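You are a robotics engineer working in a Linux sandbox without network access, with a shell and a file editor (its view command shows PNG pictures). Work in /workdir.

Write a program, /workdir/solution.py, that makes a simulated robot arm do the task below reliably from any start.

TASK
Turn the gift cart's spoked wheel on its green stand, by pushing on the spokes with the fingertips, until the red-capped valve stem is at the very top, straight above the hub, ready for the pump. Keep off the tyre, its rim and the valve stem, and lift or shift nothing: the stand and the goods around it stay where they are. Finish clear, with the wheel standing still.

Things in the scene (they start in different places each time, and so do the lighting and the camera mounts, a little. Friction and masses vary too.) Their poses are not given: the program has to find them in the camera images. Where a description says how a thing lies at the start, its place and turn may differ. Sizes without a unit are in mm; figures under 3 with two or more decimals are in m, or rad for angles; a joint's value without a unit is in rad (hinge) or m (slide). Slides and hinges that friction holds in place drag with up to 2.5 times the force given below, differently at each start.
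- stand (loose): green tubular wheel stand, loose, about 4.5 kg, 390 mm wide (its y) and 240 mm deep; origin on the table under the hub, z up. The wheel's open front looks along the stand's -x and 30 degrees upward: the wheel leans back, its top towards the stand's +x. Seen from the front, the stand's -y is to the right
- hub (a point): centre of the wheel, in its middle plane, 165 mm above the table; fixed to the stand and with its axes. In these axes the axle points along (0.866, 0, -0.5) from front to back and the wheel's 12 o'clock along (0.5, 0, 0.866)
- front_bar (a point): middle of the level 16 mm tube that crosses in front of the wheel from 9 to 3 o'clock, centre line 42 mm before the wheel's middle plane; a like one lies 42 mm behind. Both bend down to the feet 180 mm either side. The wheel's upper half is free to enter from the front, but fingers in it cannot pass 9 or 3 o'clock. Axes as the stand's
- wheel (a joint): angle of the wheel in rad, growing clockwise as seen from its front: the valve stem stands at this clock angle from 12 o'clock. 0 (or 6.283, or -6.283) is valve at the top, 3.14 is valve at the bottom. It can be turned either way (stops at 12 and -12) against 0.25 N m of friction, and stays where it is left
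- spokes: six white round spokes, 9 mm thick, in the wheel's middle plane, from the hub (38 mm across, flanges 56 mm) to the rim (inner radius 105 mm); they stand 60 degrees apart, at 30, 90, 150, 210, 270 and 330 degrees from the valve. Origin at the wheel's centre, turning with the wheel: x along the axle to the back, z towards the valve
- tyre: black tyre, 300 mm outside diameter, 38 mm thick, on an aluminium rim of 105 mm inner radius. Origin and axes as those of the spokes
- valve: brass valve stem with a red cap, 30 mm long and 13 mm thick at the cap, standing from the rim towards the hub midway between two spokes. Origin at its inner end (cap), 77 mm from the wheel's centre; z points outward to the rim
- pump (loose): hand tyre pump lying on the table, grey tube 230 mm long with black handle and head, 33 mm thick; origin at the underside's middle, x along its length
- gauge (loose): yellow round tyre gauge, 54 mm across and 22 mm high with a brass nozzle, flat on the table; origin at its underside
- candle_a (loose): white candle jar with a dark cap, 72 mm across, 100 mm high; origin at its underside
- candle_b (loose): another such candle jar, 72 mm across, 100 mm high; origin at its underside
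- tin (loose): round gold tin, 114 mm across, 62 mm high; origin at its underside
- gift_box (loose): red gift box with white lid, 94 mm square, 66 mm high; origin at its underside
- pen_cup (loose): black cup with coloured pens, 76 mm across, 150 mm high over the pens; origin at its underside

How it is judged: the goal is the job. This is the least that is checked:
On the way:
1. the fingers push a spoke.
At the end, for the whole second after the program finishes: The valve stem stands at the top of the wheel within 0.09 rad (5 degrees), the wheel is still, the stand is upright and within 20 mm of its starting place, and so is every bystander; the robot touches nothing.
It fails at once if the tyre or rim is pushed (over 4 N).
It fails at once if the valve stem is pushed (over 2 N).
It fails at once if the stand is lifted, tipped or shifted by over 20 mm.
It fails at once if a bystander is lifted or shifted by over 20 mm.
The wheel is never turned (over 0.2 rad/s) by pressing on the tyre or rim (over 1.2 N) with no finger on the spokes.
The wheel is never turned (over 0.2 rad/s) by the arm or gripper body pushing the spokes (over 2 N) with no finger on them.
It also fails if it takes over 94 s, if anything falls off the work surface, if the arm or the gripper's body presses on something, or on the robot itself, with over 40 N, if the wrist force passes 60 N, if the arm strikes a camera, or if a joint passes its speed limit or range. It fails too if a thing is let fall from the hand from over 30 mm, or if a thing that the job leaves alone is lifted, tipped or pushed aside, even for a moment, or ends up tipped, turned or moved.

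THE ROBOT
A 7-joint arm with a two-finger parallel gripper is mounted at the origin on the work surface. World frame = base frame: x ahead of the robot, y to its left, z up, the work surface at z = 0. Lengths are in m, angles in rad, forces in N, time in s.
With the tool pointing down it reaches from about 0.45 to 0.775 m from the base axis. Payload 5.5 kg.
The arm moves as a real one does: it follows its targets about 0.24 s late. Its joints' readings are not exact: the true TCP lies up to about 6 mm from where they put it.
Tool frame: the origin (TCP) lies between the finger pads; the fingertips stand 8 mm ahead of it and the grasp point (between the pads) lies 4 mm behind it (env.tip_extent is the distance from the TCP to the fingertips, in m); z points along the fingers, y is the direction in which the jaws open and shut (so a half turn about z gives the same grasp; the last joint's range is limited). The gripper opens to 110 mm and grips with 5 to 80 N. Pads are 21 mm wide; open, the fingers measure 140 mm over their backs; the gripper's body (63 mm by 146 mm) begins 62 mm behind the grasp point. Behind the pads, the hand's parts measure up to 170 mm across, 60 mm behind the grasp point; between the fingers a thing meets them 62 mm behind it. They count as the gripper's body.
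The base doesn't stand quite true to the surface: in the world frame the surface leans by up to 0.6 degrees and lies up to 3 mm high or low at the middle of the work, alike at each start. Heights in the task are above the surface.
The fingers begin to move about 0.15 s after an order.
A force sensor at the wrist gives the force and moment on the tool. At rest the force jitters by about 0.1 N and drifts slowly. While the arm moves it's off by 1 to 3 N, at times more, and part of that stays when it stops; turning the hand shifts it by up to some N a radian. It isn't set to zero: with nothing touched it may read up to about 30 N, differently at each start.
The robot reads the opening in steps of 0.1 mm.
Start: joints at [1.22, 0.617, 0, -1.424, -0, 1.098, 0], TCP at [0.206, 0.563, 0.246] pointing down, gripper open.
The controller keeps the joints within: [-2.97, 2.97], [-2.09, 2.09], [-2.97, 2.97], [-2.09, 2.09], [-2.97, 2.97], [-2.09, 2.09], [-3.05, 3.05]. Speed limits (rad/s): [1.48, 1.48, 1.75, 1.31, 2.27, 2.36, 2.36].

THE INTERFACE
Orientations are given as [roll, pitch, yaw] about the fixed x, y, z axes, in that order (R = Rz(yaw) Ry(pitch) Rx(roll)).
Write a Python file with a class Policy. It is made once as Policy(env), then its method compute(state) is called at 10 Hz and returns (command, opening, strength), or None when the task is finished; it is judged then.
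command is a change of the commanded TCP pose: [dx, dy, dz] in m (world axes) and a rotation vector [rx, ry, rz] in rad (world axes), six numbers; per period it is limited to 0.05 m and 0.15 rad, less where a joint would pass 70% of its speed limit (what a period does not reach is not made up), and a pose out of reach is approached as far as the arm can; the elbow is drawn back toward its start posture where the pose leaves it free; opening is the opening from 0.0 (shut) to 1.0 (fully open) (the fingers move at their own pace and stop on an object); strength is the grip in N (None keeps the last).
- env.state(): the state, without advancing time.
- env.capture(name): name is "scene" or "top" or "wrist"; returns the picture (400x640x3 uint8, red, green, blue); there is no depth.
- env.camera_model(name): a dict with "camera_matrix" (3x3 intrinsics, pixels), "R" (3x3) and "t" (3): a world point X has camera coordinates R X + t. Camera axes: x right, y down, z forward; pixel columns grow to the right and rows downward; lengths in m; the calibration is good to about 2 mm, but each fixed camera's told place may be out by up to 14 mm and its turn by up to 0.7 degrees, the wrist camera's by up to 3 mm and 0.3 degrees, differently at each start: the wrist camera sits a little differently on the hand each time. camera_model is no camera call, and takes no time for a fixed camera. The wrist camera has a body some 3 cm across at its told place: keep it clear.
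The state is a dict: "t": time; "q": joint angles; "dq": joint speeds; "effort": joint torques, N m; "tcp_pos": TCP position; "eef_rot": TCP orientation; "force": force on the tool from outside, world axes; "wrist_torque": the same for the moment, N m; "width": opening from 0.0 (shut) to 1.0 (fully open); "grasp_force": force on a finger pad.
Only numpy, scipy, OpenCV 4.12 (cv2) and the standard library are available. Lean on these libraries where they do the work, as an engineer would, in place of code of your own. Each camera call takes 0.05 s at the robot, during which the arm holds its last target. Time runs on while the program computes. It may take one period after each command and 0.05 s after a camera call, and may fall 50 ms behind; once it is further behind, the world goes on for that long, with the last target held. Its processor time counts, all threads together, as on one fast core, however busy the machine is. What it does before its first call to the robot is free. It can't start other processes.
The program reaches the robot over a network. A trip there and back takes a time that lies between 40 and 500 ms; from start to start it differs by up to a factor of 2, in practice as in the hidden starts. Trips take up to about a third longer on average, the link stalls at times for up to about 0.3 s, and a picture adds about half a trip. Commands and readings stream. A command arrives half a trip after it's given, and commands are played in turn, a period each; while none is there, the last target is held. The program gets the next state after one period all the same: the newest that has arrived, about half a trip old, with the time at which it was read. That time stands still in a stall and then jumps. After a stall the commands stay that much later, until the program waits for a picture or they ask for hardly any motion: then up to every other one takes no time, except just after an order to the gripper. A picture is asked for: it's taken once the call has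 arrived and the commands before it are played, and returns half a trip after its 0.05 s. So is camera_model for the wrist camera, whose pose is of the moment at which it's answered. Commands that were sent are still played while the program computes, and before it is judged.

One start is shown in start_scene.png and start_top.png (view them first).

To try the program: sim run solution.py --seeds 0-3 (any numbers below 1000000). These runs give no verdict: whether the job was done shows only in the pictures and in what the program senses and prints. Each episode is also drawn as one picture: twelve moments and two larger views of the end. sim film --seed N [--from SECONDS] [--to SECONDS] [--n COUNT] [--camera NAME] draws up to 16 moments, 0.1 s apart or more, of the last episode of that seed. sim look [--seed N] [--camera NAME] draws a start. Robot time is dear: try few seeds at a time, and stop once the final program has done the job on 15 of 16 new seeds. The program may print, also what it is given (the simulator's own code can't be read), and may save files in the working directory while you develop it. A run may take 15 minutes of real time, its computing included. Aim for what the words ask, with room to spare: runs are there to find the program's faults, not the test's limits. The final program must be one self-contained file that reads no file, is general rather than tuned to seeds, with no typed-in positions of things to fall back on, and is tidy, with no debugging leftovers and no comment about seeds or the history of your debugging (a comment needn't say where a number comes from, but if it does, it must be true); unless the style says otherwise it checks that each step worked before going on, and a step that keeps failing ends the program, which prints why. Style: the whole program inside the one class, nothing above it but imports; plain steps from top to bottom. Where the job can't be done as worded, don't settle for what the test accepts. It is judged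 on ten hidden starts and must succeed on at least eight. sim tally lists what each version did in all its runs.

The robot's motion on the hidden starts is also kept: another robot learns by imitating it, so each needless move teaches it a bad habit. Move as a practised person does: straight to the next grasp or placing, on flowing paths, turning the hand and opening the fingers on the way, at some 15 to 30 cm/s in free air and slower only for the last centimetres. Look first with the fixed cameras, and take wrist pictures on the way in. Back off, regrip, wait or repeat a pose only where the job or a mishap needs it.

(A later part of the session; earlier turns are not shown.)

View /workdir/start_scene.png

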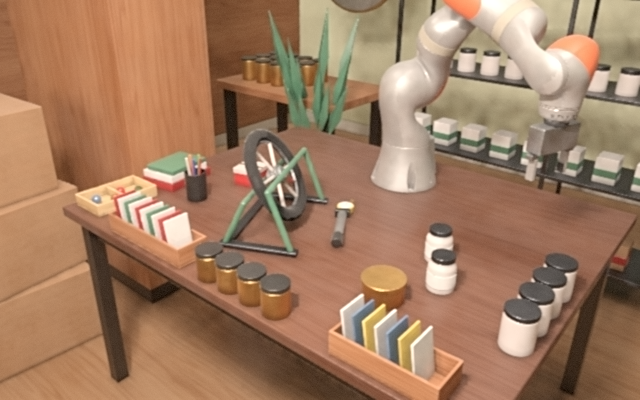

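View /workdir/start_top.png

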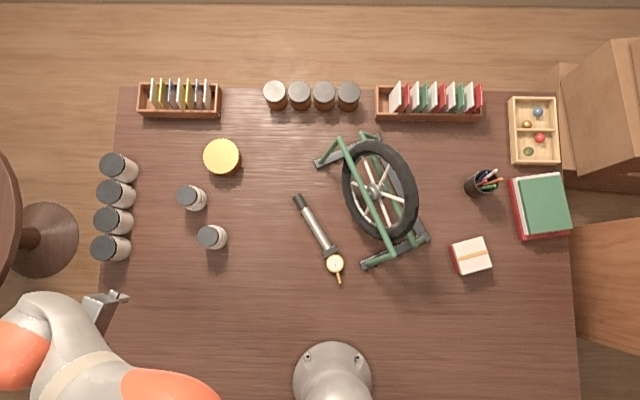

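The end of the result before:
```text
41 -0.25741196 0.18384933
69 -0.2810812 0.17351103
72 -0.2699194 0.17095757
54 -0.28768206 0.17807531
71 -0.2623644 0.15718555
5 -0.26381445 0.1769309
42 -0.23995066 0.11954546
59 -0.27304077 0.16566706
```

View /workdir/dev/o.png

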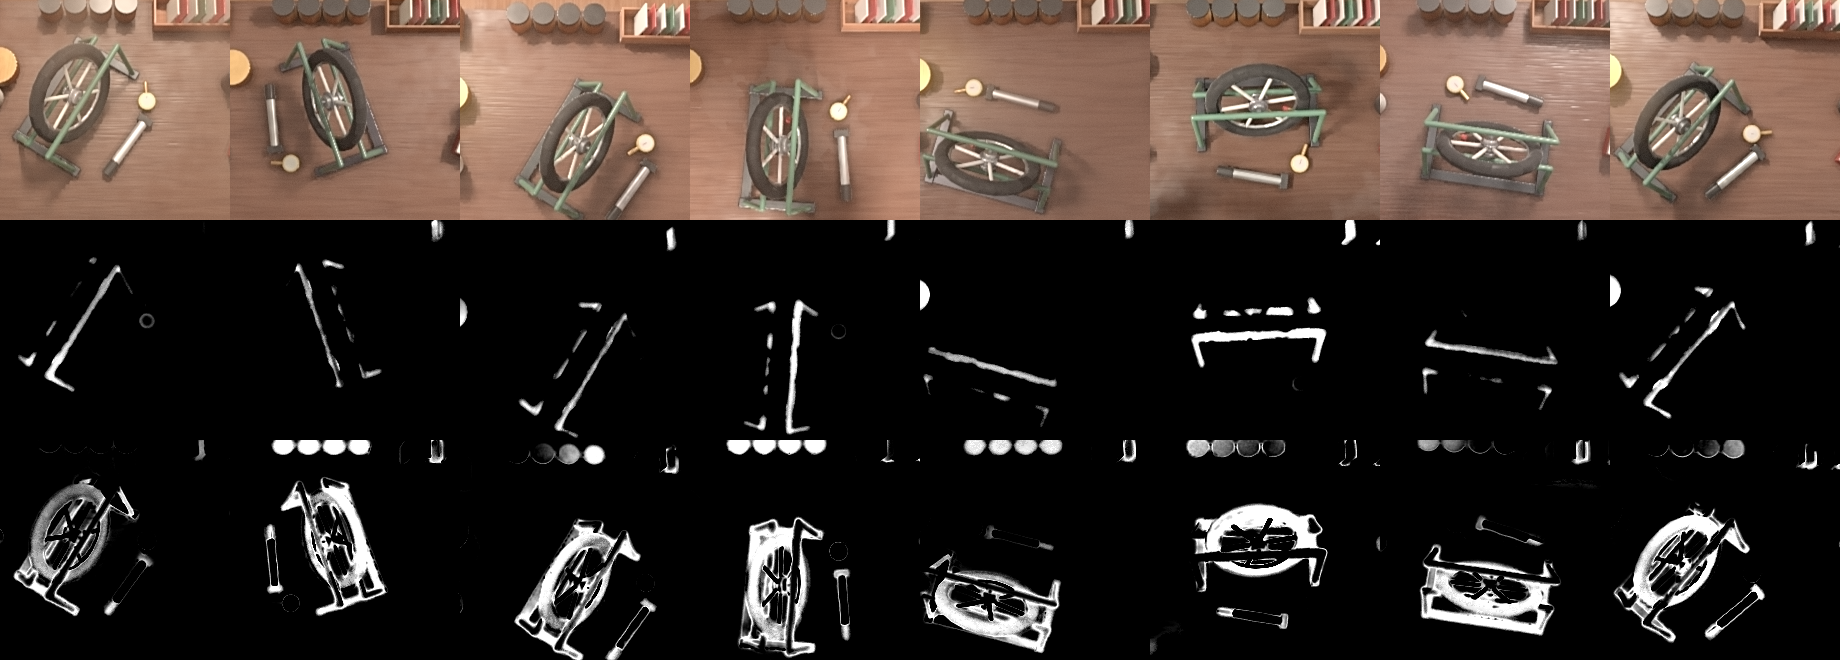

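```bash
cd /workdir; cat > dev/probe2.py <<'E'
import cv2,pickle
import numpy as np
from scipy.optimize import minimize
from scipy.ndimage import map_coordinates
from scipy.spatial.transform import Rotation as Ro
def proj(c,P):
    X=P@c['R'].T+c['t']; return (X@c['camera_matrix'].T)[...,:2]/X[...,2:]
AX=np.array([.866,0,-.5]);UP=np.array([.5,0,.866]);RT=np.array([0,-1.,0]);H=np.array([0,0,.165])
bar=np.linspace(H-.042*AX+.18*RT,H-.042*AX-.18*RT,24)
legs=np.vstack([np.linspace(H-.042*AX+s*.18*RT,[-.1,-s*.18,.02],5) for s in(1,-1)])
a=np.linspace(-np.pi,np.pi,32,endpoint=False)
tyre=H+.131*(np.outer(np.cos(a),UP)+np.outer(np.sin(a),RT))
def place(P,x,y,yaw):
    c,s=np.cos(yaw),np.sin(yaw)
    return P@np.array([[c,s,0],[-s,c,0],[0,0,1]])+np.stack([x,y,0*x],-1)[...,None,:]
def find(im,cam):
    L=np.log(cv2.GaussianBlur(im,(0,0),.7).astype(np.float32)+8)
    gr=L[...,1]-L[...,0];gb=L[...,1]-L[...,2];t=np.median(gr[120:330,150:500]);v=L.mean(2);tv=np.median(v[120:330,150:500])
    g=np.clip((gr+gb-.07)/.13,0,1)*np.clip((gr-t-.13)/.08,0,1)
    dark=np.clip((gr-t-.05)/.1,0,1)*np.clip((tv+.15-v)/.2,0,1)*(1-g)
    G=cv2.GaussianBlur(g,(0,0),2);D=cv2.GaussianBlur(dark,(0,0),2)
    def smp(M,P,x,y,yaw):
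        uv=proj(cam,place(P,x,y,yaw)); return map_coordinates(M,[uv[...,1],uv[...,0]],order=1).mean(-1)
    def score(x,y,yaw): return (smp(G,bar,x,y,yaw)+.5*smp(G,legs,x,y,yaw))*smp(D,tyre,x,y,yaw)
    X,Y=np.mgrid[.35:.8:.015,-.35:.35:.015].reshape(2,-1)
    best=[]
    for yaw in np.arange(0,6.28,.13):
        s=score(X,Y,yaw);k=s.argmax();best.append((s[k],X[k],Y[k],yaw))
    best.sort(reverse=True)
    r=minimize(lambda p:-score(*p),best[0][1:],method='Nelder-Mead',options=dict(initial_simplex=np.array(best[0][1:])+np.vstack([np.zeros(3),np.diag([.01,.01,.08])]),xatol=1e-3,fatol=1e-3))
    return r.x
def ik(p,R):
    w=p-.276*R[:,2]-[0,0,.36];d=np.linalg.norm(w)
    q1=np.arctan2(w[1],w[0]);q4=-np.arccos(np.clip((d*d-.42**2-.4**2)/(2*.42*.4),-1,1))
    q2=np.arccos(w[2]/d)-np.arctan2(.4*np.sin(-q4),.42+.4*np.cos(q4))
    M=Ro.from_euler('ZY',[q1,q2-q4]).as_matrix().T@R
    return np.array([q1,q2,0,q4,*Ro.from_matrix(M).as_euler('ZYZ')])
def fk(q):
    A=Ro.from_euler('ZY',q[:2]);B=Ro.from_euler('ZY',[q[0],q[1]-q[3]]);C=B*Ro.from_euler('ZYZ',q[4:])
    return np.array([0,0,.36])+A.apply([0,0,.42])+B.apply([0,0,.4])+C.apply([0,0,.276]),C.as_matrix()
def frame(yaw): return Ro.from_euler('z',yaw).as_matrix()@np.array([[0,-1,0],[.5,0,.866],[-.866,0,.5]]).T
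def hw(b,psi): return Ro.from_euler('ZX',[-psi,-b],degrees=True).as_matrix()@np.array([[0,1,0],[1,0,0],[0,0,-1.]]).T
class Policy:
    def __init__(s,env): s.env=env;s.g=s.run();s.log=[];s.pics=[]
    def compute(s,st):
        s.st=st;c=next(s.g,None)
        if c is not None: s.log.append((st,s.p.copy(),s.R.copy()))
        return None if c is None else (c,0.,20)
    def go(s,p,R):
        c=np.r_[p-s.p,Ro.from_matrix(R@s.R.T).as_rotvec()];s.p,s.R=p,R;return c
    def pic(s):
        for i in range(7): yield np.zeros(6)
        s.pics.append((s.env.capture('wrist'),s.env.camera_model('wrist'),s.env.state()))
    def line(s,p,n):
        p0=s.p
        for u in np.linspace(0,1,n+1)[1:]: yield s.go(p0+(p-p0)*u*u*(3-2*u),s.R)
    def run(s):
        e=s.env;s.p=s.st['tcp_pos'];s.R=Ro.from_euler('xyz',s.st['eef_rot']).as_matrix()
        top=e.capture('top');x,y,yaw=find(top,e.camera_model('top'));print(x,y,yaw)
        W=frame(yaw);Hb=np.array([x,y,.165]);R=W@hw(30,10 if np.cos(yaw)>0 else 0);v=Hb+W@[0,.045,0]-.1*R[:,2]
        q0=ik(s.p,s.R);q1=ik(v,R);qm=ik(v+[0,0,.15 if np.cos(yaw)<0 else .03],R);print(np.degrees(q1))
        for u in np.linspace(0,1,46)[1:]:
            u=u*u*(3-2*u);yield s.go(*fk((1-u)**3*q0+3*u*(1-u)**2*(q0+(qm-q0)*.4+[0,-.25*(np.cos(yaw)<0),0,0,0,0,0])+3*u*u*(1-u)*qm+u**3*q1))
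        yield from s.pic()
        for c in ([-.066,.02,0],[.066,.02,0]):
            yield from s.line(Hb+W@c-.05*R[:,2],12);yield from s.pic()
        pickle.dump(dict(log=s.log,pics=s.pics,pose=(x,y,yaw)),open('dev/p2_%d.pkl'%(np.degrees(yaw)),'wb'))
E
sim run dev/probe2.py --seeds 5; sim run dev/probe2.py --seeds 24
cat > dev/an.py <<'E'
import sys;sys.path.insert(0,'dev')
from probe2 import *
import glob
np.set_printoptions(suppress=True,precision=1,linewidth=200)
ims=[]
for f in sorted(glob.glob('dev/p2_*.pkl')):
    d=pickle.load(open(f,'rb'));print(f)
    for st,p,R in d['log'][::3]:
        Rm=Ro.from_euler('xyz',st['eef_rot']).as_matrix()
        print(round(st['t'],2),np.degrees(st['q']),np.degrees(ik(st['tcp_pos'],Rm)),(st['tcp_pos']-p)*1e3,round(np.degrees(Ro.from_matrix(Rm@R.T).magnitude()),1),st['force'],round(st['width'],3))
    for im,c,st in d['pics']:
        Rm=Ro.from_euler('xyz',st['eef_rot']).as_matrix();print(Rm.T@(-c['R'].T@c['t']-st['tcp_pos'])*1e3,Ro.from_matrix(c['R']@Rm).as_euler('xyz',degrees=True))
    ims.append(np.vstack([p[0][...,::-1] for p in d['pics']]))
cv2.imwrite('dev/o.png',np.hstack(ims))
E
python3 dev/an.py
```

View /workdir/dev/o.png

```text
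seed 5: ran (11.39 s, 0.53 s of it while the program computed)
  peaks (forces smoothed over 0.04 s; joint_speed as a share of its limit): {'wrist_N': 0.83, 'joint_speed': 0.35}
  printed:
    0.5699770139568137 0.01459213193906017 0.027023680258975676
    [  -3.19504078   12.01421688    0.         -115.51799718   18.63773227
       23.64726722  167.3885762 ]
seed 5 drawn, picture: /workdir/pics/film_2_5.png
1 run
seed 24: ran (11.27 s, 0.23 s of it while the program computed)
  peaks (forces smoothed over 0.04 s; joint_speed as a share of its limit): {'wrist_N': 0.83, 'joint_speed': 0.37}
  printed:
    0.5425743547624806 -0.04209704855879391 2.7295470941341806
    [ -8.87283023  48.98944567   0.         -56.37934938   7.52146518
     103.69346657  14.62188433]
seed 24 drawn, picture: /workdir/pics/film_3_24.png
1 run
dev/p2_1.pkl
0.0 [ 69.9  35.4   0.  -81.6   0.   62.9  -0. ] [ 69.9  35.3   0.  -81.6   0.   63.   -0. ] [-1.1  0.5 -0.1] 0.4 [  2.4 -12.1  -2.3] 1.001
0.93 [ 69.8  35.3  -0.1 -81.7   0.1  62.9   0.3] [ 69.8  35.3   0.  -81.6   0.   62.9   0.3] [-16.2   7.2  -1.9] 6.4 [  1.8 -12.   -1.9] 0.736
1.23 [ 69.1  34.8  -1.1 -82.3   1.1  62.2   3.1] [ 68.4  34.8   0.  -82.3   0.3  62.2   3.6] [-37.1  18.5  -4.4] 15.0 [  0.7 -11.3  -1.7] 0.007
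1.52 [ 67.4  33.7  -3.5 -83.8   3.3  60.6   9.9] [ 65.   33.6   0.  -83.7   1.1  60.6  11.5] [-55.2  32.9  -6.9] 23.3 [  2.1 -12.2  -3. ] 0.004
1.82 [ 64.6  31.9  -7.  -86.1   6.7  58.3  20.7] [ 59.7  31.7   0.  -86.    2.2  58.1  23.9] [-67.3  50.6  -9. ] 30.7 [  3.3 -12.3  -2.5] 0.004
2.12 [ 60.9  29.7 -11.4 -89.1  10.8  55.3  34.6] [ 52.7  29.3   0.  -89.    3.7  54.8  39.7] [-71.   69.8 -10.5] 36.8 [  3.9 -11.3  -1.3] 0.004
2.42 [ 56.   27.4 -15.8 -92.3  15.   52.4  48.6] [ 44.4  26.6   0.  -92.3   5.6  51.4  55.6] [-65.1  86.8 -10.8] 43.5 [  1.7 -14.9  -3.1] 0.004
2.73 [ 50.1  25.  -19.7 -95.7  19.4  49.6  61.9] [ 35.1  23.8   0.  -95.6   8.1  48.1  70.4] [-51.1  96.9 -10. ] 49.7 [  3.4 -11.6  -1.7] 0.004
3.02 [ 43.6  22.5 -23.  -99.2  23.8  46.7  74.7] [ 25.5  21.    0.  -99.2  11.3  44.6  84.3] [-33.1  96.9  -8. ] 53.3 [  4.6 -13.7  -2.2] 0.004
3.33 [  37.4   19.9  -25.8 -103.1   28.2   43.2   87.8] [  16.3   18.3    0.  -103.    15.1   40.5   98.1] [-16.4  86.4  -5.1] 52.1 [  1.8 -13.9  -0. ] 0.004
3.62 [  31.9   17.4  -27.9 -107.    32.3   39.1  101.1] [   8.5   15.7    0.  -107.    18.9   36.   111.8] [-4.8 68.3 -1.8] 45.9 [  1.4 -13.9  -3.9] 0.004
3.92 [  27.6   15.5  -29.2 -110.4   35.8   35.2  111.9] [   2.5   13.8    0.  -110.4   22.2   31.9  122.8] [ 0.8 46.9  1.1] 38.1 [  1.3 -14.2  -2.7] 0.004
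4.22 [  24.4   14.3  -29.7 -112.9   38.4   32.1  119. ] [  -1.6   12.6    0.  -112.9   24.9   28.8  130. ] [ 2.  27.   3.1] 30.8 [  2.6 -13.9  -2.4] 0.004
4.53 [  22.1   13.7  -29.5 -114.5   40.2   30.1  122.8] [  -3.9   12.1    0.  -114.5   26.8   26.7  133.8] [ 1.4 12.1  3.9] 25.5 [  1.  -13.6  -2.5] 0.004
4.83 [  19.6   13.5  -27.8 -115.3   40.8   28.7  124.6] [  -5.    12.     0.  -115.3   28.    25.4  135.2] [0.5 3.5 3.1] 22.4 [  1.4 -13.1  -3.4] 0.004
5.12 [  18.4   13.5  -26.7 -115.7   41.2   28.   124.9] [  -5.3   12.2    0.  -115.7   28.5   24.8  135.4] [0.1 0.5 1.1] 21.4 [  2.  -13.1  -2.7] 0.004
5.42 [  17.5   13.5  -25.8 -115.8   41.    27.7  125.1] [  -5.3   12.2    0.  -115.8   28.7   24.7  135.3] [0.  0.  0.1] 21.2 [  1.7 -13.3  -2.8] 0.004
5.72 [  17.4   13.5  -25.6 -115.8   41.    27.7  125.2] [  -5.3   12.2    0.  -115.8   28.8   24.6  135.3] [0. 0. 0.] 21.2 [  1.9 -13.3  -2.9] 0.004
6.17 [  17.4   13.5  -25.6 -115.8   41.    27.7  125.2] [  -5.3   12.3    0.  -115.8   28.8   24.6  135.3] [ -1.6 -10.8   9.9] 21.2 [  1.9 -13.7  -2.6] 0.004
6.47 [  17.3   14.2  -24.3 -116.1   41.7   26.2  125.3] [  -4.1   13.     0.  -116.2   28.9   23.2  135.9] [ -4.  -27.   24.7] 21.2 [  1.9 -14.1  -2.8] 0.004
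6.78 [  17.    16.2  -20.8 -116.8   43.4   22.6  125.6] [  -1.1   15.2    0.  -116.9   29.4   19.5  137.5] [ -4.3 -30.2  27.7] 21.2 [  0.7 -13.9  -3.3] 0.004
7.08 [  17.1   18.8  -17.3 -117.3   45.8   18.6  125.7] [   2.2   18.     0.  -117.3   30.1   15.5  139.2] [ -2.3 -17.2  15.8] 21.2 [  1.3 -13.4  -3. ] 0.004
7.38 [  16.9   20.4  -14.8 -117.4   47.    16.1  125.9] [   4.2   19.8    0.  -117.4   30.6   13.3  140.2] [-0.4 -2.8  2.6] 21.2 [  2.2 -13.1  -3.1] 0.004
7.67 [  16.1   20.6  -13.5 -117.4   46.3   15.5  126.7] [   4.6   20.1    0.  -117.4   30.7   12.8  140.4] [-0.  -0.3  0.2] 21.2 [  1.8 -13.4  -2.9] 0.004
8.12 [  16.    20.7  -13.3 -117.4   46.2   15.4  126.8] [   4.6   20.1    0.  -117.4   30.7   12.8  140.4] [-0.3  9.8  0. ] 21.2 [  1.8 -13.4  -2.9] 0.004
8.43 [  13.9   20.5  -12.1 -117.4   46.2   15.5  125.7] [   3.6   20.1    0.  -117.5   32.5   13.2  137.7] [-1.1 42.3 -0.1] 21.2 [  2.2 -12.6  -3.7] 0.004
8.72 [   6.7   20.4   -8.9 -117.4   47.6   16.9  120.2] [  -0.9   20.1    0.  -117.4   38.9   15.   127.7] [-1.3 57.8 -0.2] 21.2 [  3.4 -12.9  -3. ] 0.004
9.03 [  -1.5   20.8   -6.6 -116.6   49.8   19.5  112.7] [  -7.2   20.6    0.  -116.6   44.3   18.   117.3] [-0.8 43.7 -0.2] 21.2 [  1.2 -13.2  -2.4] 0.004
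9.32 [  -7.4   21.4   -5.3 -115.6   50.6   21.8  108. ] [ -11.9   21.3    0.  -115.6   46.6   20.5  111.2] [-0.1 11.  -0.1] 21.2 [  2.5 -13.3  -2.2] 0.004
9.62 [  -9.9   21.6   -3.8 -115.2   50.    22.2  107.3] [ -13.2   21.5    0.  -115.3   47.1   21.3  109.6] [-0.   1.1 -0. ] 21.2 [  1.9 -13.4  -2.7] 0.004
[ -83.9   18.1 -129.6] [  0.  -18.9  90. ]
[ -83.9   18.1 -129.6] [  0.  -18.9  90. ]
[ -83.9   18.1 -129.6] [  0.  -18.9  90. ]
dev/p2_156.pkl
0.0 [ 69.9  35.4  -0.  -81.6   0.   62.9   0. ] [ 69.9  35.3   0.  -81.6   0.   63.    0. ] [-1.4  0.3 -0.9] 0.2 [-2.1 -2.5  4.5] 1.001
0.64 [ 69.8  35.3  -0.  -81.6   0.   63.    0. ] [ 69.8  35.3   0.  -81.5   0.   63.1   0. ] [-19.7   5.3 -13. ] 2.6 [-2.9 -2.5  4.2] 0.792
0.94 [ 68.7  34.9  -0.5 -80.8   0.5  64.1   0.1] [ 68.4  34.9   0.  -80.8   0.2  64.2   0.3] [-45.7  16.1 -28.2] 6.1 [-3.2 -2.9  3.4] 0.011
1.24 [ 65.9  34.1  -1.6 -78.9   1.5  66.8   0.5] [ 64.8  34.1   0.  -78.9   0.6  66.8   1.1] [-67.6  33.5 -37.9] 9.4 [-3.9 -0.9  4. ] 0.004
1.54 [ 61.3  33.3  -3.3 -75.9   3.1  71.1   1.1] [ 59.2  33.2   0.  -75.9   1.2  71.1   2.4] [-81.1  56.9 -40.4] 12.3 [-3.5 -2.4  3.6] 0.004
1.84 [ 55.1  32.9  -5.4 -72.1   5.   76.7   2.1] [ 51.8  32.8   0.  -72.    2.   76.7   4. ] [-83.1  82.3 -36.3] 14.5 [-2.  -1.7  5.5] 0.004
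2.14 [ 47.5  33.3  -7.6 -67.6   7.   83.3   3.4] [ 43.   33.1   0.  -67.5   3.   83.2   6. ] [-73.4 103.8 -27.2] 15.9 [-2.3 -1.9  4.5] 0.004
2.44 [ 38.7  34.6  -9.7 -62.8   9.1  90.4   4.8] [ 33.2  34.3   0.  -62.8   4.   90.1   8.1] [-55.1 115.5 -15.1] 16.1 [-2.9 -1.4  5.3] 0.004
2.74 [ 29.2  36.7 -11.3 -58.4  11.   97.1   6.4] [ 23.3  36.3   0.  -58.3   5.   96.7  10.1] [-33.8 114.4  -1.9] 15.1 [-0.7 -0.7  5.7] 0.004
3.04 [ 20.   39.3 -12.2 -54.7  12.6 102.8   8. ] [ 14.   38.9   0.  -54.6   6.  102.3  12. ] [-15.3 101.1  10.6] 13.0 [ 0.2 -3.2  5.5] 0.004
3.34 [ 11.7  42.  -12.4 -52.2  13.6 107.    9.3] [  6.   41.6   0.  -52.1   6.7 106.4  13.5] [-2.8 79.3 21. ] 10.2 [-0.6 -2.3  5.8] 0.004
3.64 [  5.   44.5 -11.9 -51.1  13.9 109.2  10.4] [ -0.3  44.1   0.  -51.    7.3 108.6  14.5] [ 3.3 54.2 27.7] 7.0 [-1.6 -2.5  4.3] 0.004
3.94 [  0.1  46.4 -10.9 -51.4  13.8 109.5  11.1] [ -4.7  46.1   0.  -51.3   7.6 108.9  15. ] [ 5.  31.  29.8] 4.1 [-1.7 -2.   4.8] 0.004
4.24 [ -3.   47.8  -9.6 -52.6  13.2 108.4  11.6] [ -7.3  47.6   0.  -52.5   7.7 107.9  15.1] [ 4.5 13.6 26.5] 1.8 [-0.9 -1.6  4.6] 0.004
4.54 [ -4.7  48.6  -8.1 -54.3  12.4 106.5  11.9] [ -8.5  48.4   0.  -54.2   7.6 106.1  15. ] [ 3.   3.8 18.1] 0.5 [-1.5 -2.3  4.9] 0.004
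4.84 [ -5.7  49.   -6.7 -55.8  11.5 104.8  12.2] [ -8.8  48.9   0.  -55.7   7.6 104.5  14.7] [1.1 0.5 6.3] 0.1 [-1.5 -2.4  4.6] 0.004
5.14 [ -6.3  49.   -5.3 -56.4  10.7 104.   12.6] [ -8.9  49.    0.  -56.3   7.5 103.8  14.6] [0.1 0.  0.8] 0.0 [-1.5 -2.1  4.6] 0.004
5.44 [ -6.9  49.   -4.1 -56.5  10.  103.9  13. ] [ -8.9  49.    0.  -56.4   7.5 103.7  14.6] [0.  0.  0.1] 0.0 [-1.4 -2.   4.5] 0.004
5.94 [ -7.5  49.   -2.8 -56.5   9.2 103.7  13.5] [ -8.9  49.    0.  -56.4   7.5 103.7  14.6] [ 5.9  8.6 10. ] 0.0 [-1.5 -1.9  4.9] 0.004
6.24 [ -8.3  48.8  -2.3 -57.8   8.6 102.6  13.1] [ -9.4  48.8   0.  -57.7   7.2 102.6  14. ] [15.  21.9 25.6] 0.0 [-1.9 -1.9  5.4] 0.004
6.54 [ -9.9  48.6  -1.9 -61.1   7.5  99.8  11.4] [-10.9  48.6   0.  -61.    6.4  99.7  12.2] [17.2 24.7 29. ] 0.0 [-0.8 -1.9  5.1] 0.004
6.84 [-11.8  48.6  -1.7 -64.5   6.5  96.5   9.5] [-12.6  48.6   0.  -64.5   5.5  96.5  10.2] [10.1 14.4 16.9] 0.0 [-1.5 -2.3  3. ] 0.004
7.14 [-13.   48.7  -1.4 -66.5   5.7  94.5   8.4] [-13.8  48.7   0.  -66.4   4.9  94.5   8.9] [1.8 2.5 3. ] 0.0 [-1.5 -2.5  4.3] 0.004
7.44 [-13.5  48.7  -0.9 -66.9   5.4  94.1   8.3] [-14.   48.7   0.  -66.8   4.8  94.1   8.7] [0.2 0.2 0.3] 0.0 [-1.5 -2.   4.6] 0.004
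7.94 [-13.8  48.7  -0.3 -66.9   5.   94.    8.5] [-14.   48.7   0.  -66.8   4.8  94.1   8.7] [-3.9 -9.   0. ] 0.0 [-1.5 -1.9  4.7] 0.004
8.24 [-13.5  48.9   0.  -66.6   5.   94.1   9.2] [-13.5  48.9   0.  -66.6   5.1  94.2   9.2] [-17.3 -39.8   0. ] 0.0 [-1.8 -3.7  4.5] 0.004
8.54 [-11.4  49.7   1.  -65.    5.7  94.6  12. ] [-10.9  49.7   0.  -64.9   6.3  94.7  11.6] [-23.8 -55.3  -0. ] 0.0 [-2.1 -2.3  4. ] 0.004
8.84 [ -8.3  51.3   2.1 -62.    6.8  95.5  15.9] [ -7.3  51.3   0.  -61.9   8.1  95.7  15.1] [-18.1 -42.6  -0. ] 0.0 [-0.2 -2.5  5.4] 0.004
9.14 [ -5.9  53.    3.1 -58.9   7.5  96.4  19.1] [ -4.4  52.9   0.  -58.9   9.5  96.7  17.9] [ -4.7 -11.3  -0. ] 0.0 [-1.4 -0.9  4.1] 0.004
9.44 [ -5.2  53.5   3.5 -57.9   7.7  96.8  20.2] [ -3.6  53.5   0.  -57.9   9.9  97.   18.8] [-0.5 -1.2 -0. ] 0.0 [-1.5 -2.1  4.8] 0.004
[ -83.9   18.1 -129.6] [  0.  -18.9  90. ]
[ -83.9   18.1 -129.7] [  0.  -18.9  90. ]
[ -83.9   18.1 -129.6] [  0.  -18.9  90. ]
```

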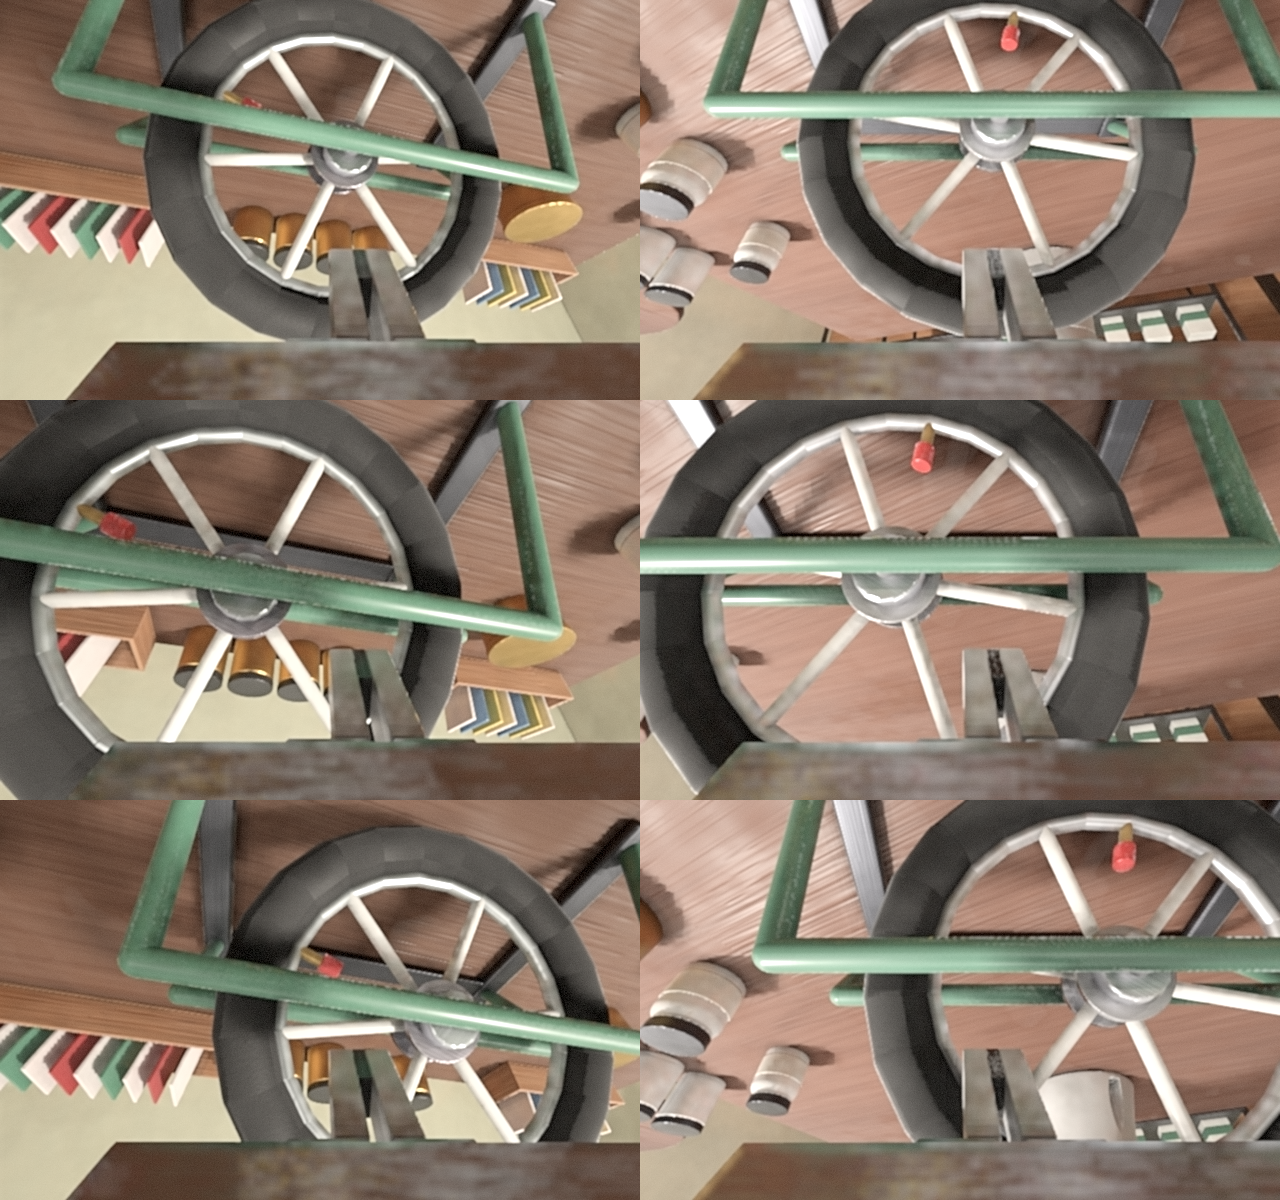

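```bash
cd /workdir; cat > dev/an2.py <<'E'
import sys;sys.path.insert(0,'dev')
from probe2 import *
np.set_printoptions(suppress=True,precision=3,linewidth=200)
d=pickle.load(open('dev/p2_1.pkl','rb'));L=d['log']
for (a,pa,Ra),(b,pb,Rb) in zip(L[:55],L[1:]):
    print(round(b['t'],3),Ro.from_matrix(Rb@Ra.T).as_rotvec(),(Ro.from_euler('xyz',b['eef_rot'])*Ro.from_euler('xyz',a['eef_rot']).inv()).as_rotvec(),b['dq'])
ims=[]
for f in ('1','156'):
    d=pickle.load(open(f'dev/p2_{f}.pkl','rb'));im,c,st=d['pics'][1];Rm=Ro.from_euler('xyz',st['eef_rot']).as_matrix();print(c['camera_matrix'])
    z=cv2.resize(im[230:360,300:440,::-1],None,fx=6,fy=6,interpolation=cv2.INTER_CUBIC)
    for P in ([-.0105,-.015,.008],[-.0105,.015,.008],[-.0105,0,.008],[-.0105,-.015,-.03],[-.0105,.015,-.03],[-.0315,0,-.066]):
        u=proj(c,st['tcp_pos']+Rm@P);print(u);cv2.circle(z,tuple(((u-[300,230]+.5)*6).astype(int)),3,(0,0,255),-1)
    ims.append(z)
cv2.imwrite('dev/o.png',np.hstack(ims))
E
python3 dev/an2.py
```

View /workdir/dev/o.png

View /workdir/pics/film_2_5.png

```text
0.725 [ 0.003  0.    -0.023] [ 0. -0. -0.] [ 0.002  0.002  0.003 -0.001  0.001  0.003  0.   ]
0.825 [ 0.005  0.001 -0.037] [ 0.     0.    -0.001] [-0.004 -0.004 -0.007 -0.002  0.005 -0.005  0.017]
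0.925 [ 0.007  0.001 -0.051] [ 0.001  0.    -0.006] [-0.014 -0.008 -0.023 -0.016  0.024 -0.017  0.059]
1.025 [ 0.008  0.001 -0.065] [ 0.002  0.    -0.016] [-0.03  -0.021 -0.045 -0.028  0.044 -0.031  0.124]
1.125 [ 0.01   0.002 -0.078] [ 0.004  0.    -0.028] [-0.051 -0.036 -0.073 -0.046  0.069 -0.045  0.2  ]
1.225 [ 0.012  0.003 -0.091] [ 0.005  0.001 -0.041] [-0.071 -0.05  -0.102 -0.065  0.094 -0.063  0.281]
1.325 [ 0.013  0.003 -0.104] [ 0.007  0.001 -0.054] [-0.093 -0.057 -0.124 -0.077  0.118 -0.083  0.354]
1.425 [ 0.015  0.004 -0.116] [ 0.009  0.001 -0.068] [-0.113 -0.073 -0.151 -0.09   0.146 -0.102  0.431]
1.525 [ 0.017  0.005 -0.127] [ 0.01   0.002 -0.081] [-0.133 -0.088 -0.174 -0.112  0.166 -0.115  0.512]
1.625 [ 0.019  0.007 -0.138] [ 0.012  0.003 -0.094] [-0.152 -0.098 -0.194 -0.127  0.187 -0.131  0.587]
1.725 [ 0.021  0.008 -0.148] [ 0.014  0.004 -0.106] [-0.17  -0.109 -0.22  -0.141  0.204 -0.143  0.659]
1.825 [ 0.023  0.009 -0.157] [ 0.015  0.005 -0.118] [-0.188 -0.118 -0.238 -0.154  0.221 -0.157  0.727]
1.925 [ 0.025  0.011 -0.165] [ 0.017  0.006 -0.129] [-0.206 -0.125 -0.254 -0.172  0.236 -0.172  0.793]
2.025 [ 0.027  0.012 -0.172] [ 0.019  0.007 -0.138] [-0.223 -0.13  -0.261 -0.182  0.244 -0.172  0.826]
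2.125 [ 0.03   0.013 -0.178] [ 0.02   0.008 -0.144] [-0.244 -0.133 -0.262 -0.186  0.246 -0.171  0.834]
2.225 [ 0.033  0.014 -0.182] [ 0.021  0.009 -0.146] [-0.269 -0.136 -0.256 -0.189  0.246 -0.172  0.826]
2.325 [ 0.035  0.015 -0.184] [ 0.023  0.01  -0.147] [-0.296 -0.135 -0.25  -0.192  0.25  -0.167  0.808]
2.425 [ 0.038  0.015 -0.185] [ 0.024  0.011 -0.147] [-0.317 -0.144 -0.241 -0.194  0.249 -0.167  0.794]
2.525 [ 0.04   0.015 -0.184] [ 0.025  0.011 -0.147] [-0.339 -0.143 -0.232 -0.192  0.249 -0.16   0.776]
2.625 [ 0.042  0.015 -0.181] [ 0.027  0.012 -0.147] [-0.354 -0.145 -0.221 -0.197  0.255 -0.164  0.762]
2.725 [ 0.044  0.014 -0.177] [ 0.029  0.012 -0.147] [-0.368 -0.144 -0.21  -0.2    0.256 -0.165  0.746]
2.825 [ 0.045  0.012 -0.172] [ 0.031  0.012 -0.146] [-0.377 -0.146 -0.205 -0.201  0.254 -0.166  0.742]
2.925 [ 0.046  0.011 -0.165] [ 0.033  0.012 -0.146] [-0.383 -0.148 -0.19  -0.21   0.258 -0.174  0.742]
3.025 [ 0.046  0.009 -0.156] [ 0.035  0.012 -0.146] [-0.377 -0.148 -0.18  -0.216  0.261 -0.182  0.742]
3.125 [ 0.045  0.007 -0.147] [ 0.037  0.011 -0.145] [-0.372 -0.148 -0.167 -0.22   0.259 -0.191  0.747]
3.225 [ 0.044  0.006 -0.137] [ 0.039  0.01  -0.145] [-0.36  -0.15  -0.157 -0.226  0.258 -0.213  0.763]
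3.325 [ 0.041  0.004 -0.126] [ 0.041  0.009 -0.144] [-0.338 -0.149 -0.151 -0.233  0.256 -0.225  0.783]
3.425 [ 0.039  0.002 -0.114] [ 0.042  0.008 -0.143] [-0.319 -0.146 -0.135 -0.235  0.247 -0.242  0.787]
3.525 [ 0.036  0.001 -0.102] [ 0.043  0.007 -0.138] [-0.307 -0.141 -0.108 -0.23   0.23  -0.249  0.767]
3.625 [ 0.032  0.    -0.09 ] [ 0.042  0.005 -0.131] [-0.297 -0.131 -0.085 -0.221  0.214 -0.245  0.722]
3.725 [ 0.028 -0.001 -0.078] [ 0.04   0.004 -0.121] [-0.29  -0.126 -0.058 -0.206  0.194 -0.235  0.673]
3.825 [ 0.024 -0.001 -0.066] [ 0.038  0.002 -0.11 ] [-0.225 -0.108 -0.082 -0.192  0.2   -0.217  0.586]
3.925 [ 0.02  -0.001 -0.055] [ 0.035  0.001 -0.098] [-0.174 -0.085 -0.114 -0.175  0.206 -0.194  0.5  ]
4.025 [ 0.017 -0.001 -0.045] [ 0.031  0.    -0.087] [-0.186 -0.079 -0.046 -0.155  0.167 -0.184  0.444]
4.125 [ 0.013 -0.001 -0.035] [ 0.027 -0.    -0.075] [-0.212 -0.069  0.018 -0.132  0.128 -0.174  0.392]
4.225 [ 0.01  -0.001 -0.027] [ 0.023 -0.001 -0.064] [-0.167 -0.055  0.003 -0.118  0.125 -0.15   0.317]
4.325 [ 0.007 -0.001 -0.02 ] [ 0.02  -0.001 -0.053] [-0.118 -0.036 -0.025 -0.1    0.127 -0.127  0.237]
4.425 [ 0.005 -0.001 -0.014] [ 0.016 -0.001 -0.043] [-0.141 -0.028  0.033 -0.081  0.09  -0.116  0.195]
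4.525 [ 0.003 -0.    -0.009] [ 0.013 -0.001 -0.034] [-0.12  -0.02   0.038 -0.068  0.082 -0.093  0.143]
4.625 [ 0.002 -0.    -0.005] [ 0.01  -0.001 -0.026] [-0.143 -0.016  0.092 -0.054  0.05  -0.086  0.116]
4.725 [ 0.001 -0.    -0.003] [ 0.007 -0.001 -0.019] [-0.17  -0.011  0.138 -0.044  0.013 -0.078  0.098]
4.825 [ 0.    -0.    -0.001] [ 0.005 -0.    -0.013] [-0.125 -0.004  0.105 -0.03   0.016 -0.057  0.057]
4.925 [ 0. -0. -0.] [ 0.003 -0.    -0.009] [-0.075  0.002  0.06  -0.027  0.026 -0.046  0.022]
5.025 [-0.  0. -0.] [ 0.002 -0.    -0.006] [-0.046  0.007  0.035 -0.014  0.03  -0.032  0.002]
5.125 [0. 0. 0.] [ 0.001 -0.    -0.003] [-0.082 -0.002  0.086 -0.012 -0.014 -0.027  0.018]
5.225 [0. 0. 0.] [ 0.001 -0.    -0.002] [-0.069 -0.     0.072 -0.009 -0.016 -0.02   0.015]
5.325 [0. 0. 0.] [ 0.    -0.    -0.001] [-0.033 -0.001  0.044 -0.004 -0.006 -0.01   0.008]
5.425 [0. 0. 0.] [ 0. -0. -0.] [-0.017  0.001  0.02   0.    -0.004 -0.005  0.008]
5.525 [0. 0. 0.] [ 0. -0. -0.] [-0.014 -0.004  0.006 -0.    -0.003 -0.005  0.001]
5.625 [0. 0. 0.] [-0. -0. -0.] [-0.002 -0.001  0.002  0.    -0.001 -0.    -0.001]
5.725 [0. 0. 0.] [0. 0. 0.] [-0.    -0.003  0.004  0.002 -0.003  0.001 -0.002]
5.825 [0. 0. 0.] [ 0. -0. -0.] [-0.     0.    -0.    -0.001  0.002  0.003 -0.001]
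6.075 [0. 0. 0.] [-0. -0.  0.] [ 0.    -0.    -0.002 -0.003  0.004  0.002  0.001]
6.175 [0. 0. 0.] [-0. -0.  0.] [ 0.001  0.01   0.008 -0.004  0.008 -0.014  0.001]
6.275 [0. 0. 0.] [-0. -0. -0.] [ 0.016  0.03   0.029 -0.014  0.032 -0.05  -0.001]
[[304.776   0.    320.147]
 [  0.    304.776 203.882]
 [  0.      0.      1.   ]]
[385.667 253.368]
[326.29  253.333]
[355.978 253.35 ]
[405.593 300.166]
[328.125 300.119]
[391.572 318.583]
[[304.776   0.    320.147]
 [  0.    304.776 203.882]
 [  0.      0.      1.   ]]
[385.662 253.363]
[326.285 253.329]
[355.973 253.346]
[405.586 300.159]
[328.119 300.112]
[391.561 318.571]
```

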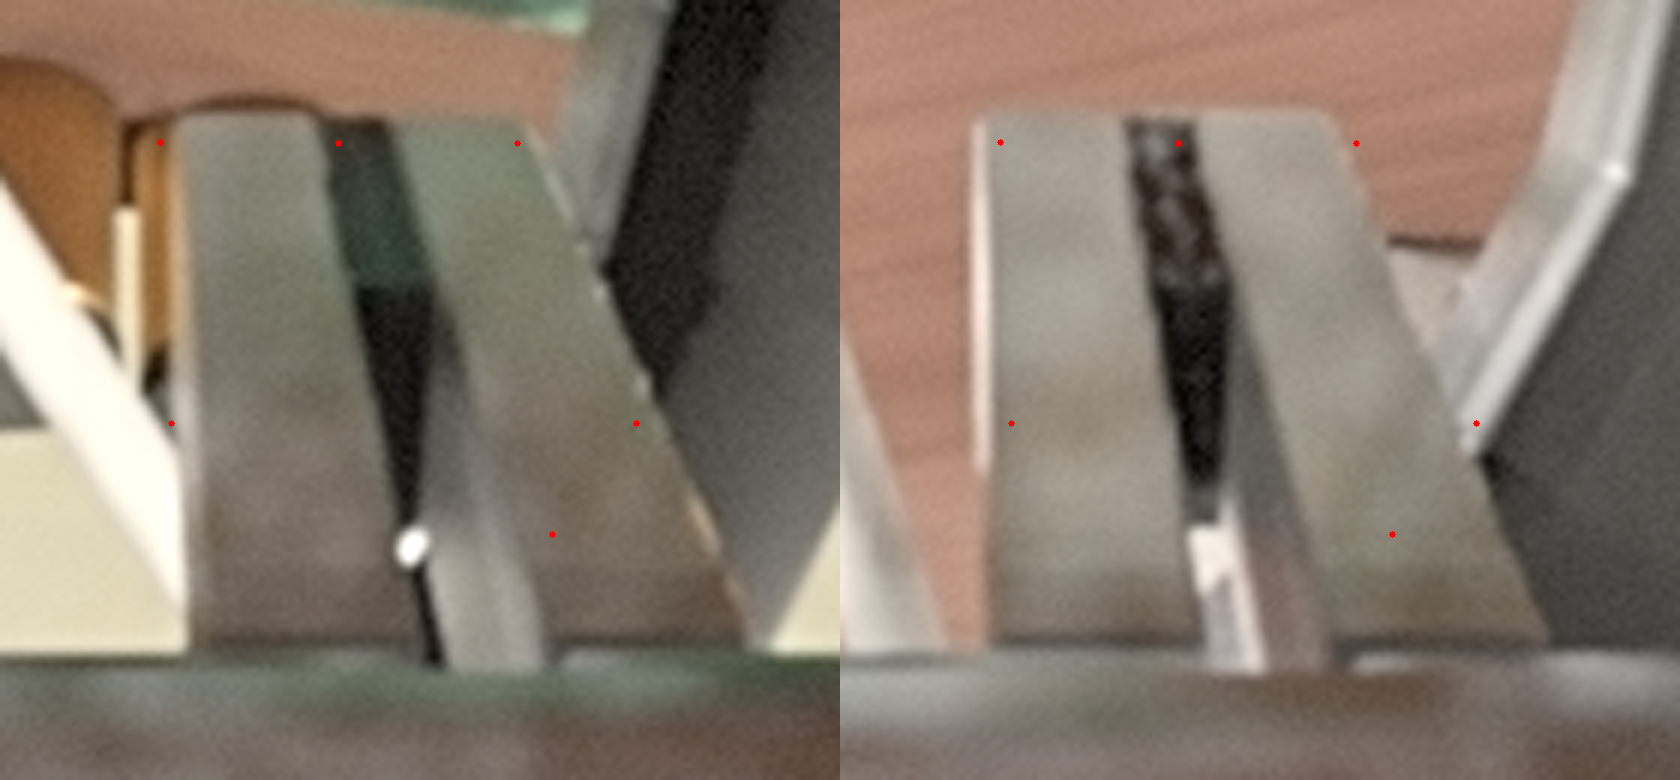

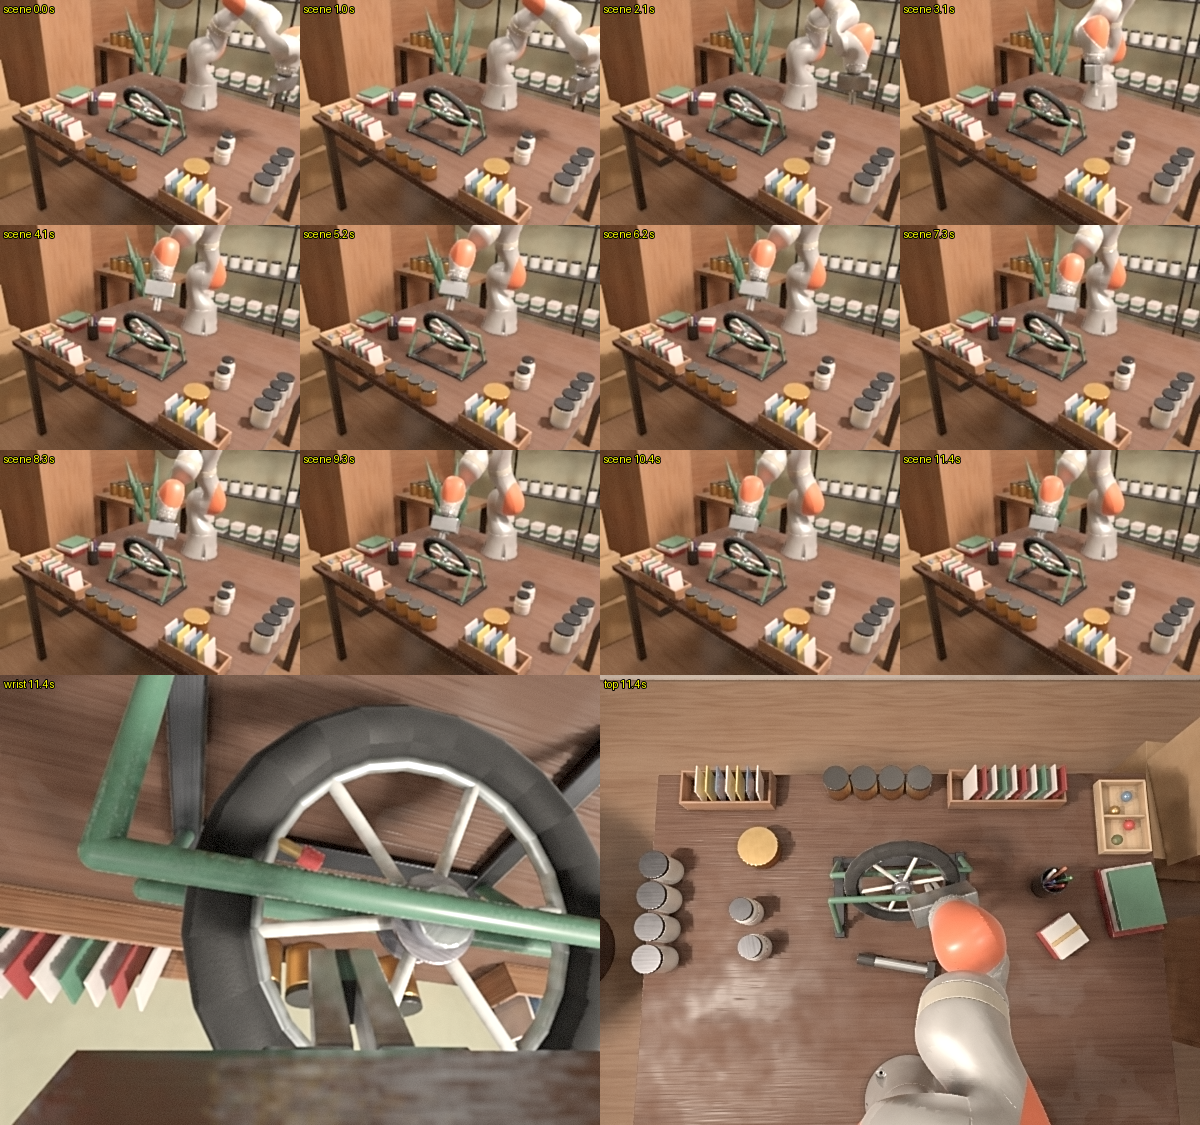

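```bash
cd /workdir; cat > dev/z.py <<'E'
import sys;sys.path.insert(0,'dev')
from probe2 import *
import glob
d=pickle.load(open(glob.glob('dev/probe_*.pkl')[0],'rb'));im,c=d['wrist'];st=d['state'];Rm=Ro.from_euler('xyz',st['eef_rot']).as_matrix()
z=cv2.resize(im[230:380,130:630,::-1],None,fx=3.6,fy=3.6,interpolation=cv2.INTER_CUBIC)
for s in(1,-1):
  for P in ([-.0105,.055,.008],[-.0105,.07,.008],[.0105,.055,.008],[.0105,.055,-.016],[-.0105,.055,-.016],[-.0105,.07,-.03],[-.0105,.058,-.03]):
    u=proj(c,st['tcp_pos']+Rm@(np.array(P)*[1,s,1]));cv2.circle(z,tuple(((u-[130,230]+.5)*3.6).astype(int)),2,(0,0,255),-1)
d=pickle.load(open('dev/p2_156.pkl','rb'));im=d['pics'][1][0]
z2=cv2.resize(im[0:330,20:520,::-1],None,fx=3.6,fy=3.6,interpolation=cv2.INTER_CUBIC)
cv2.imwrite('dev/o.png',np.vstack([z,z2]))
E
python3 dev/z.py
```

View /workdir/dev/o.png

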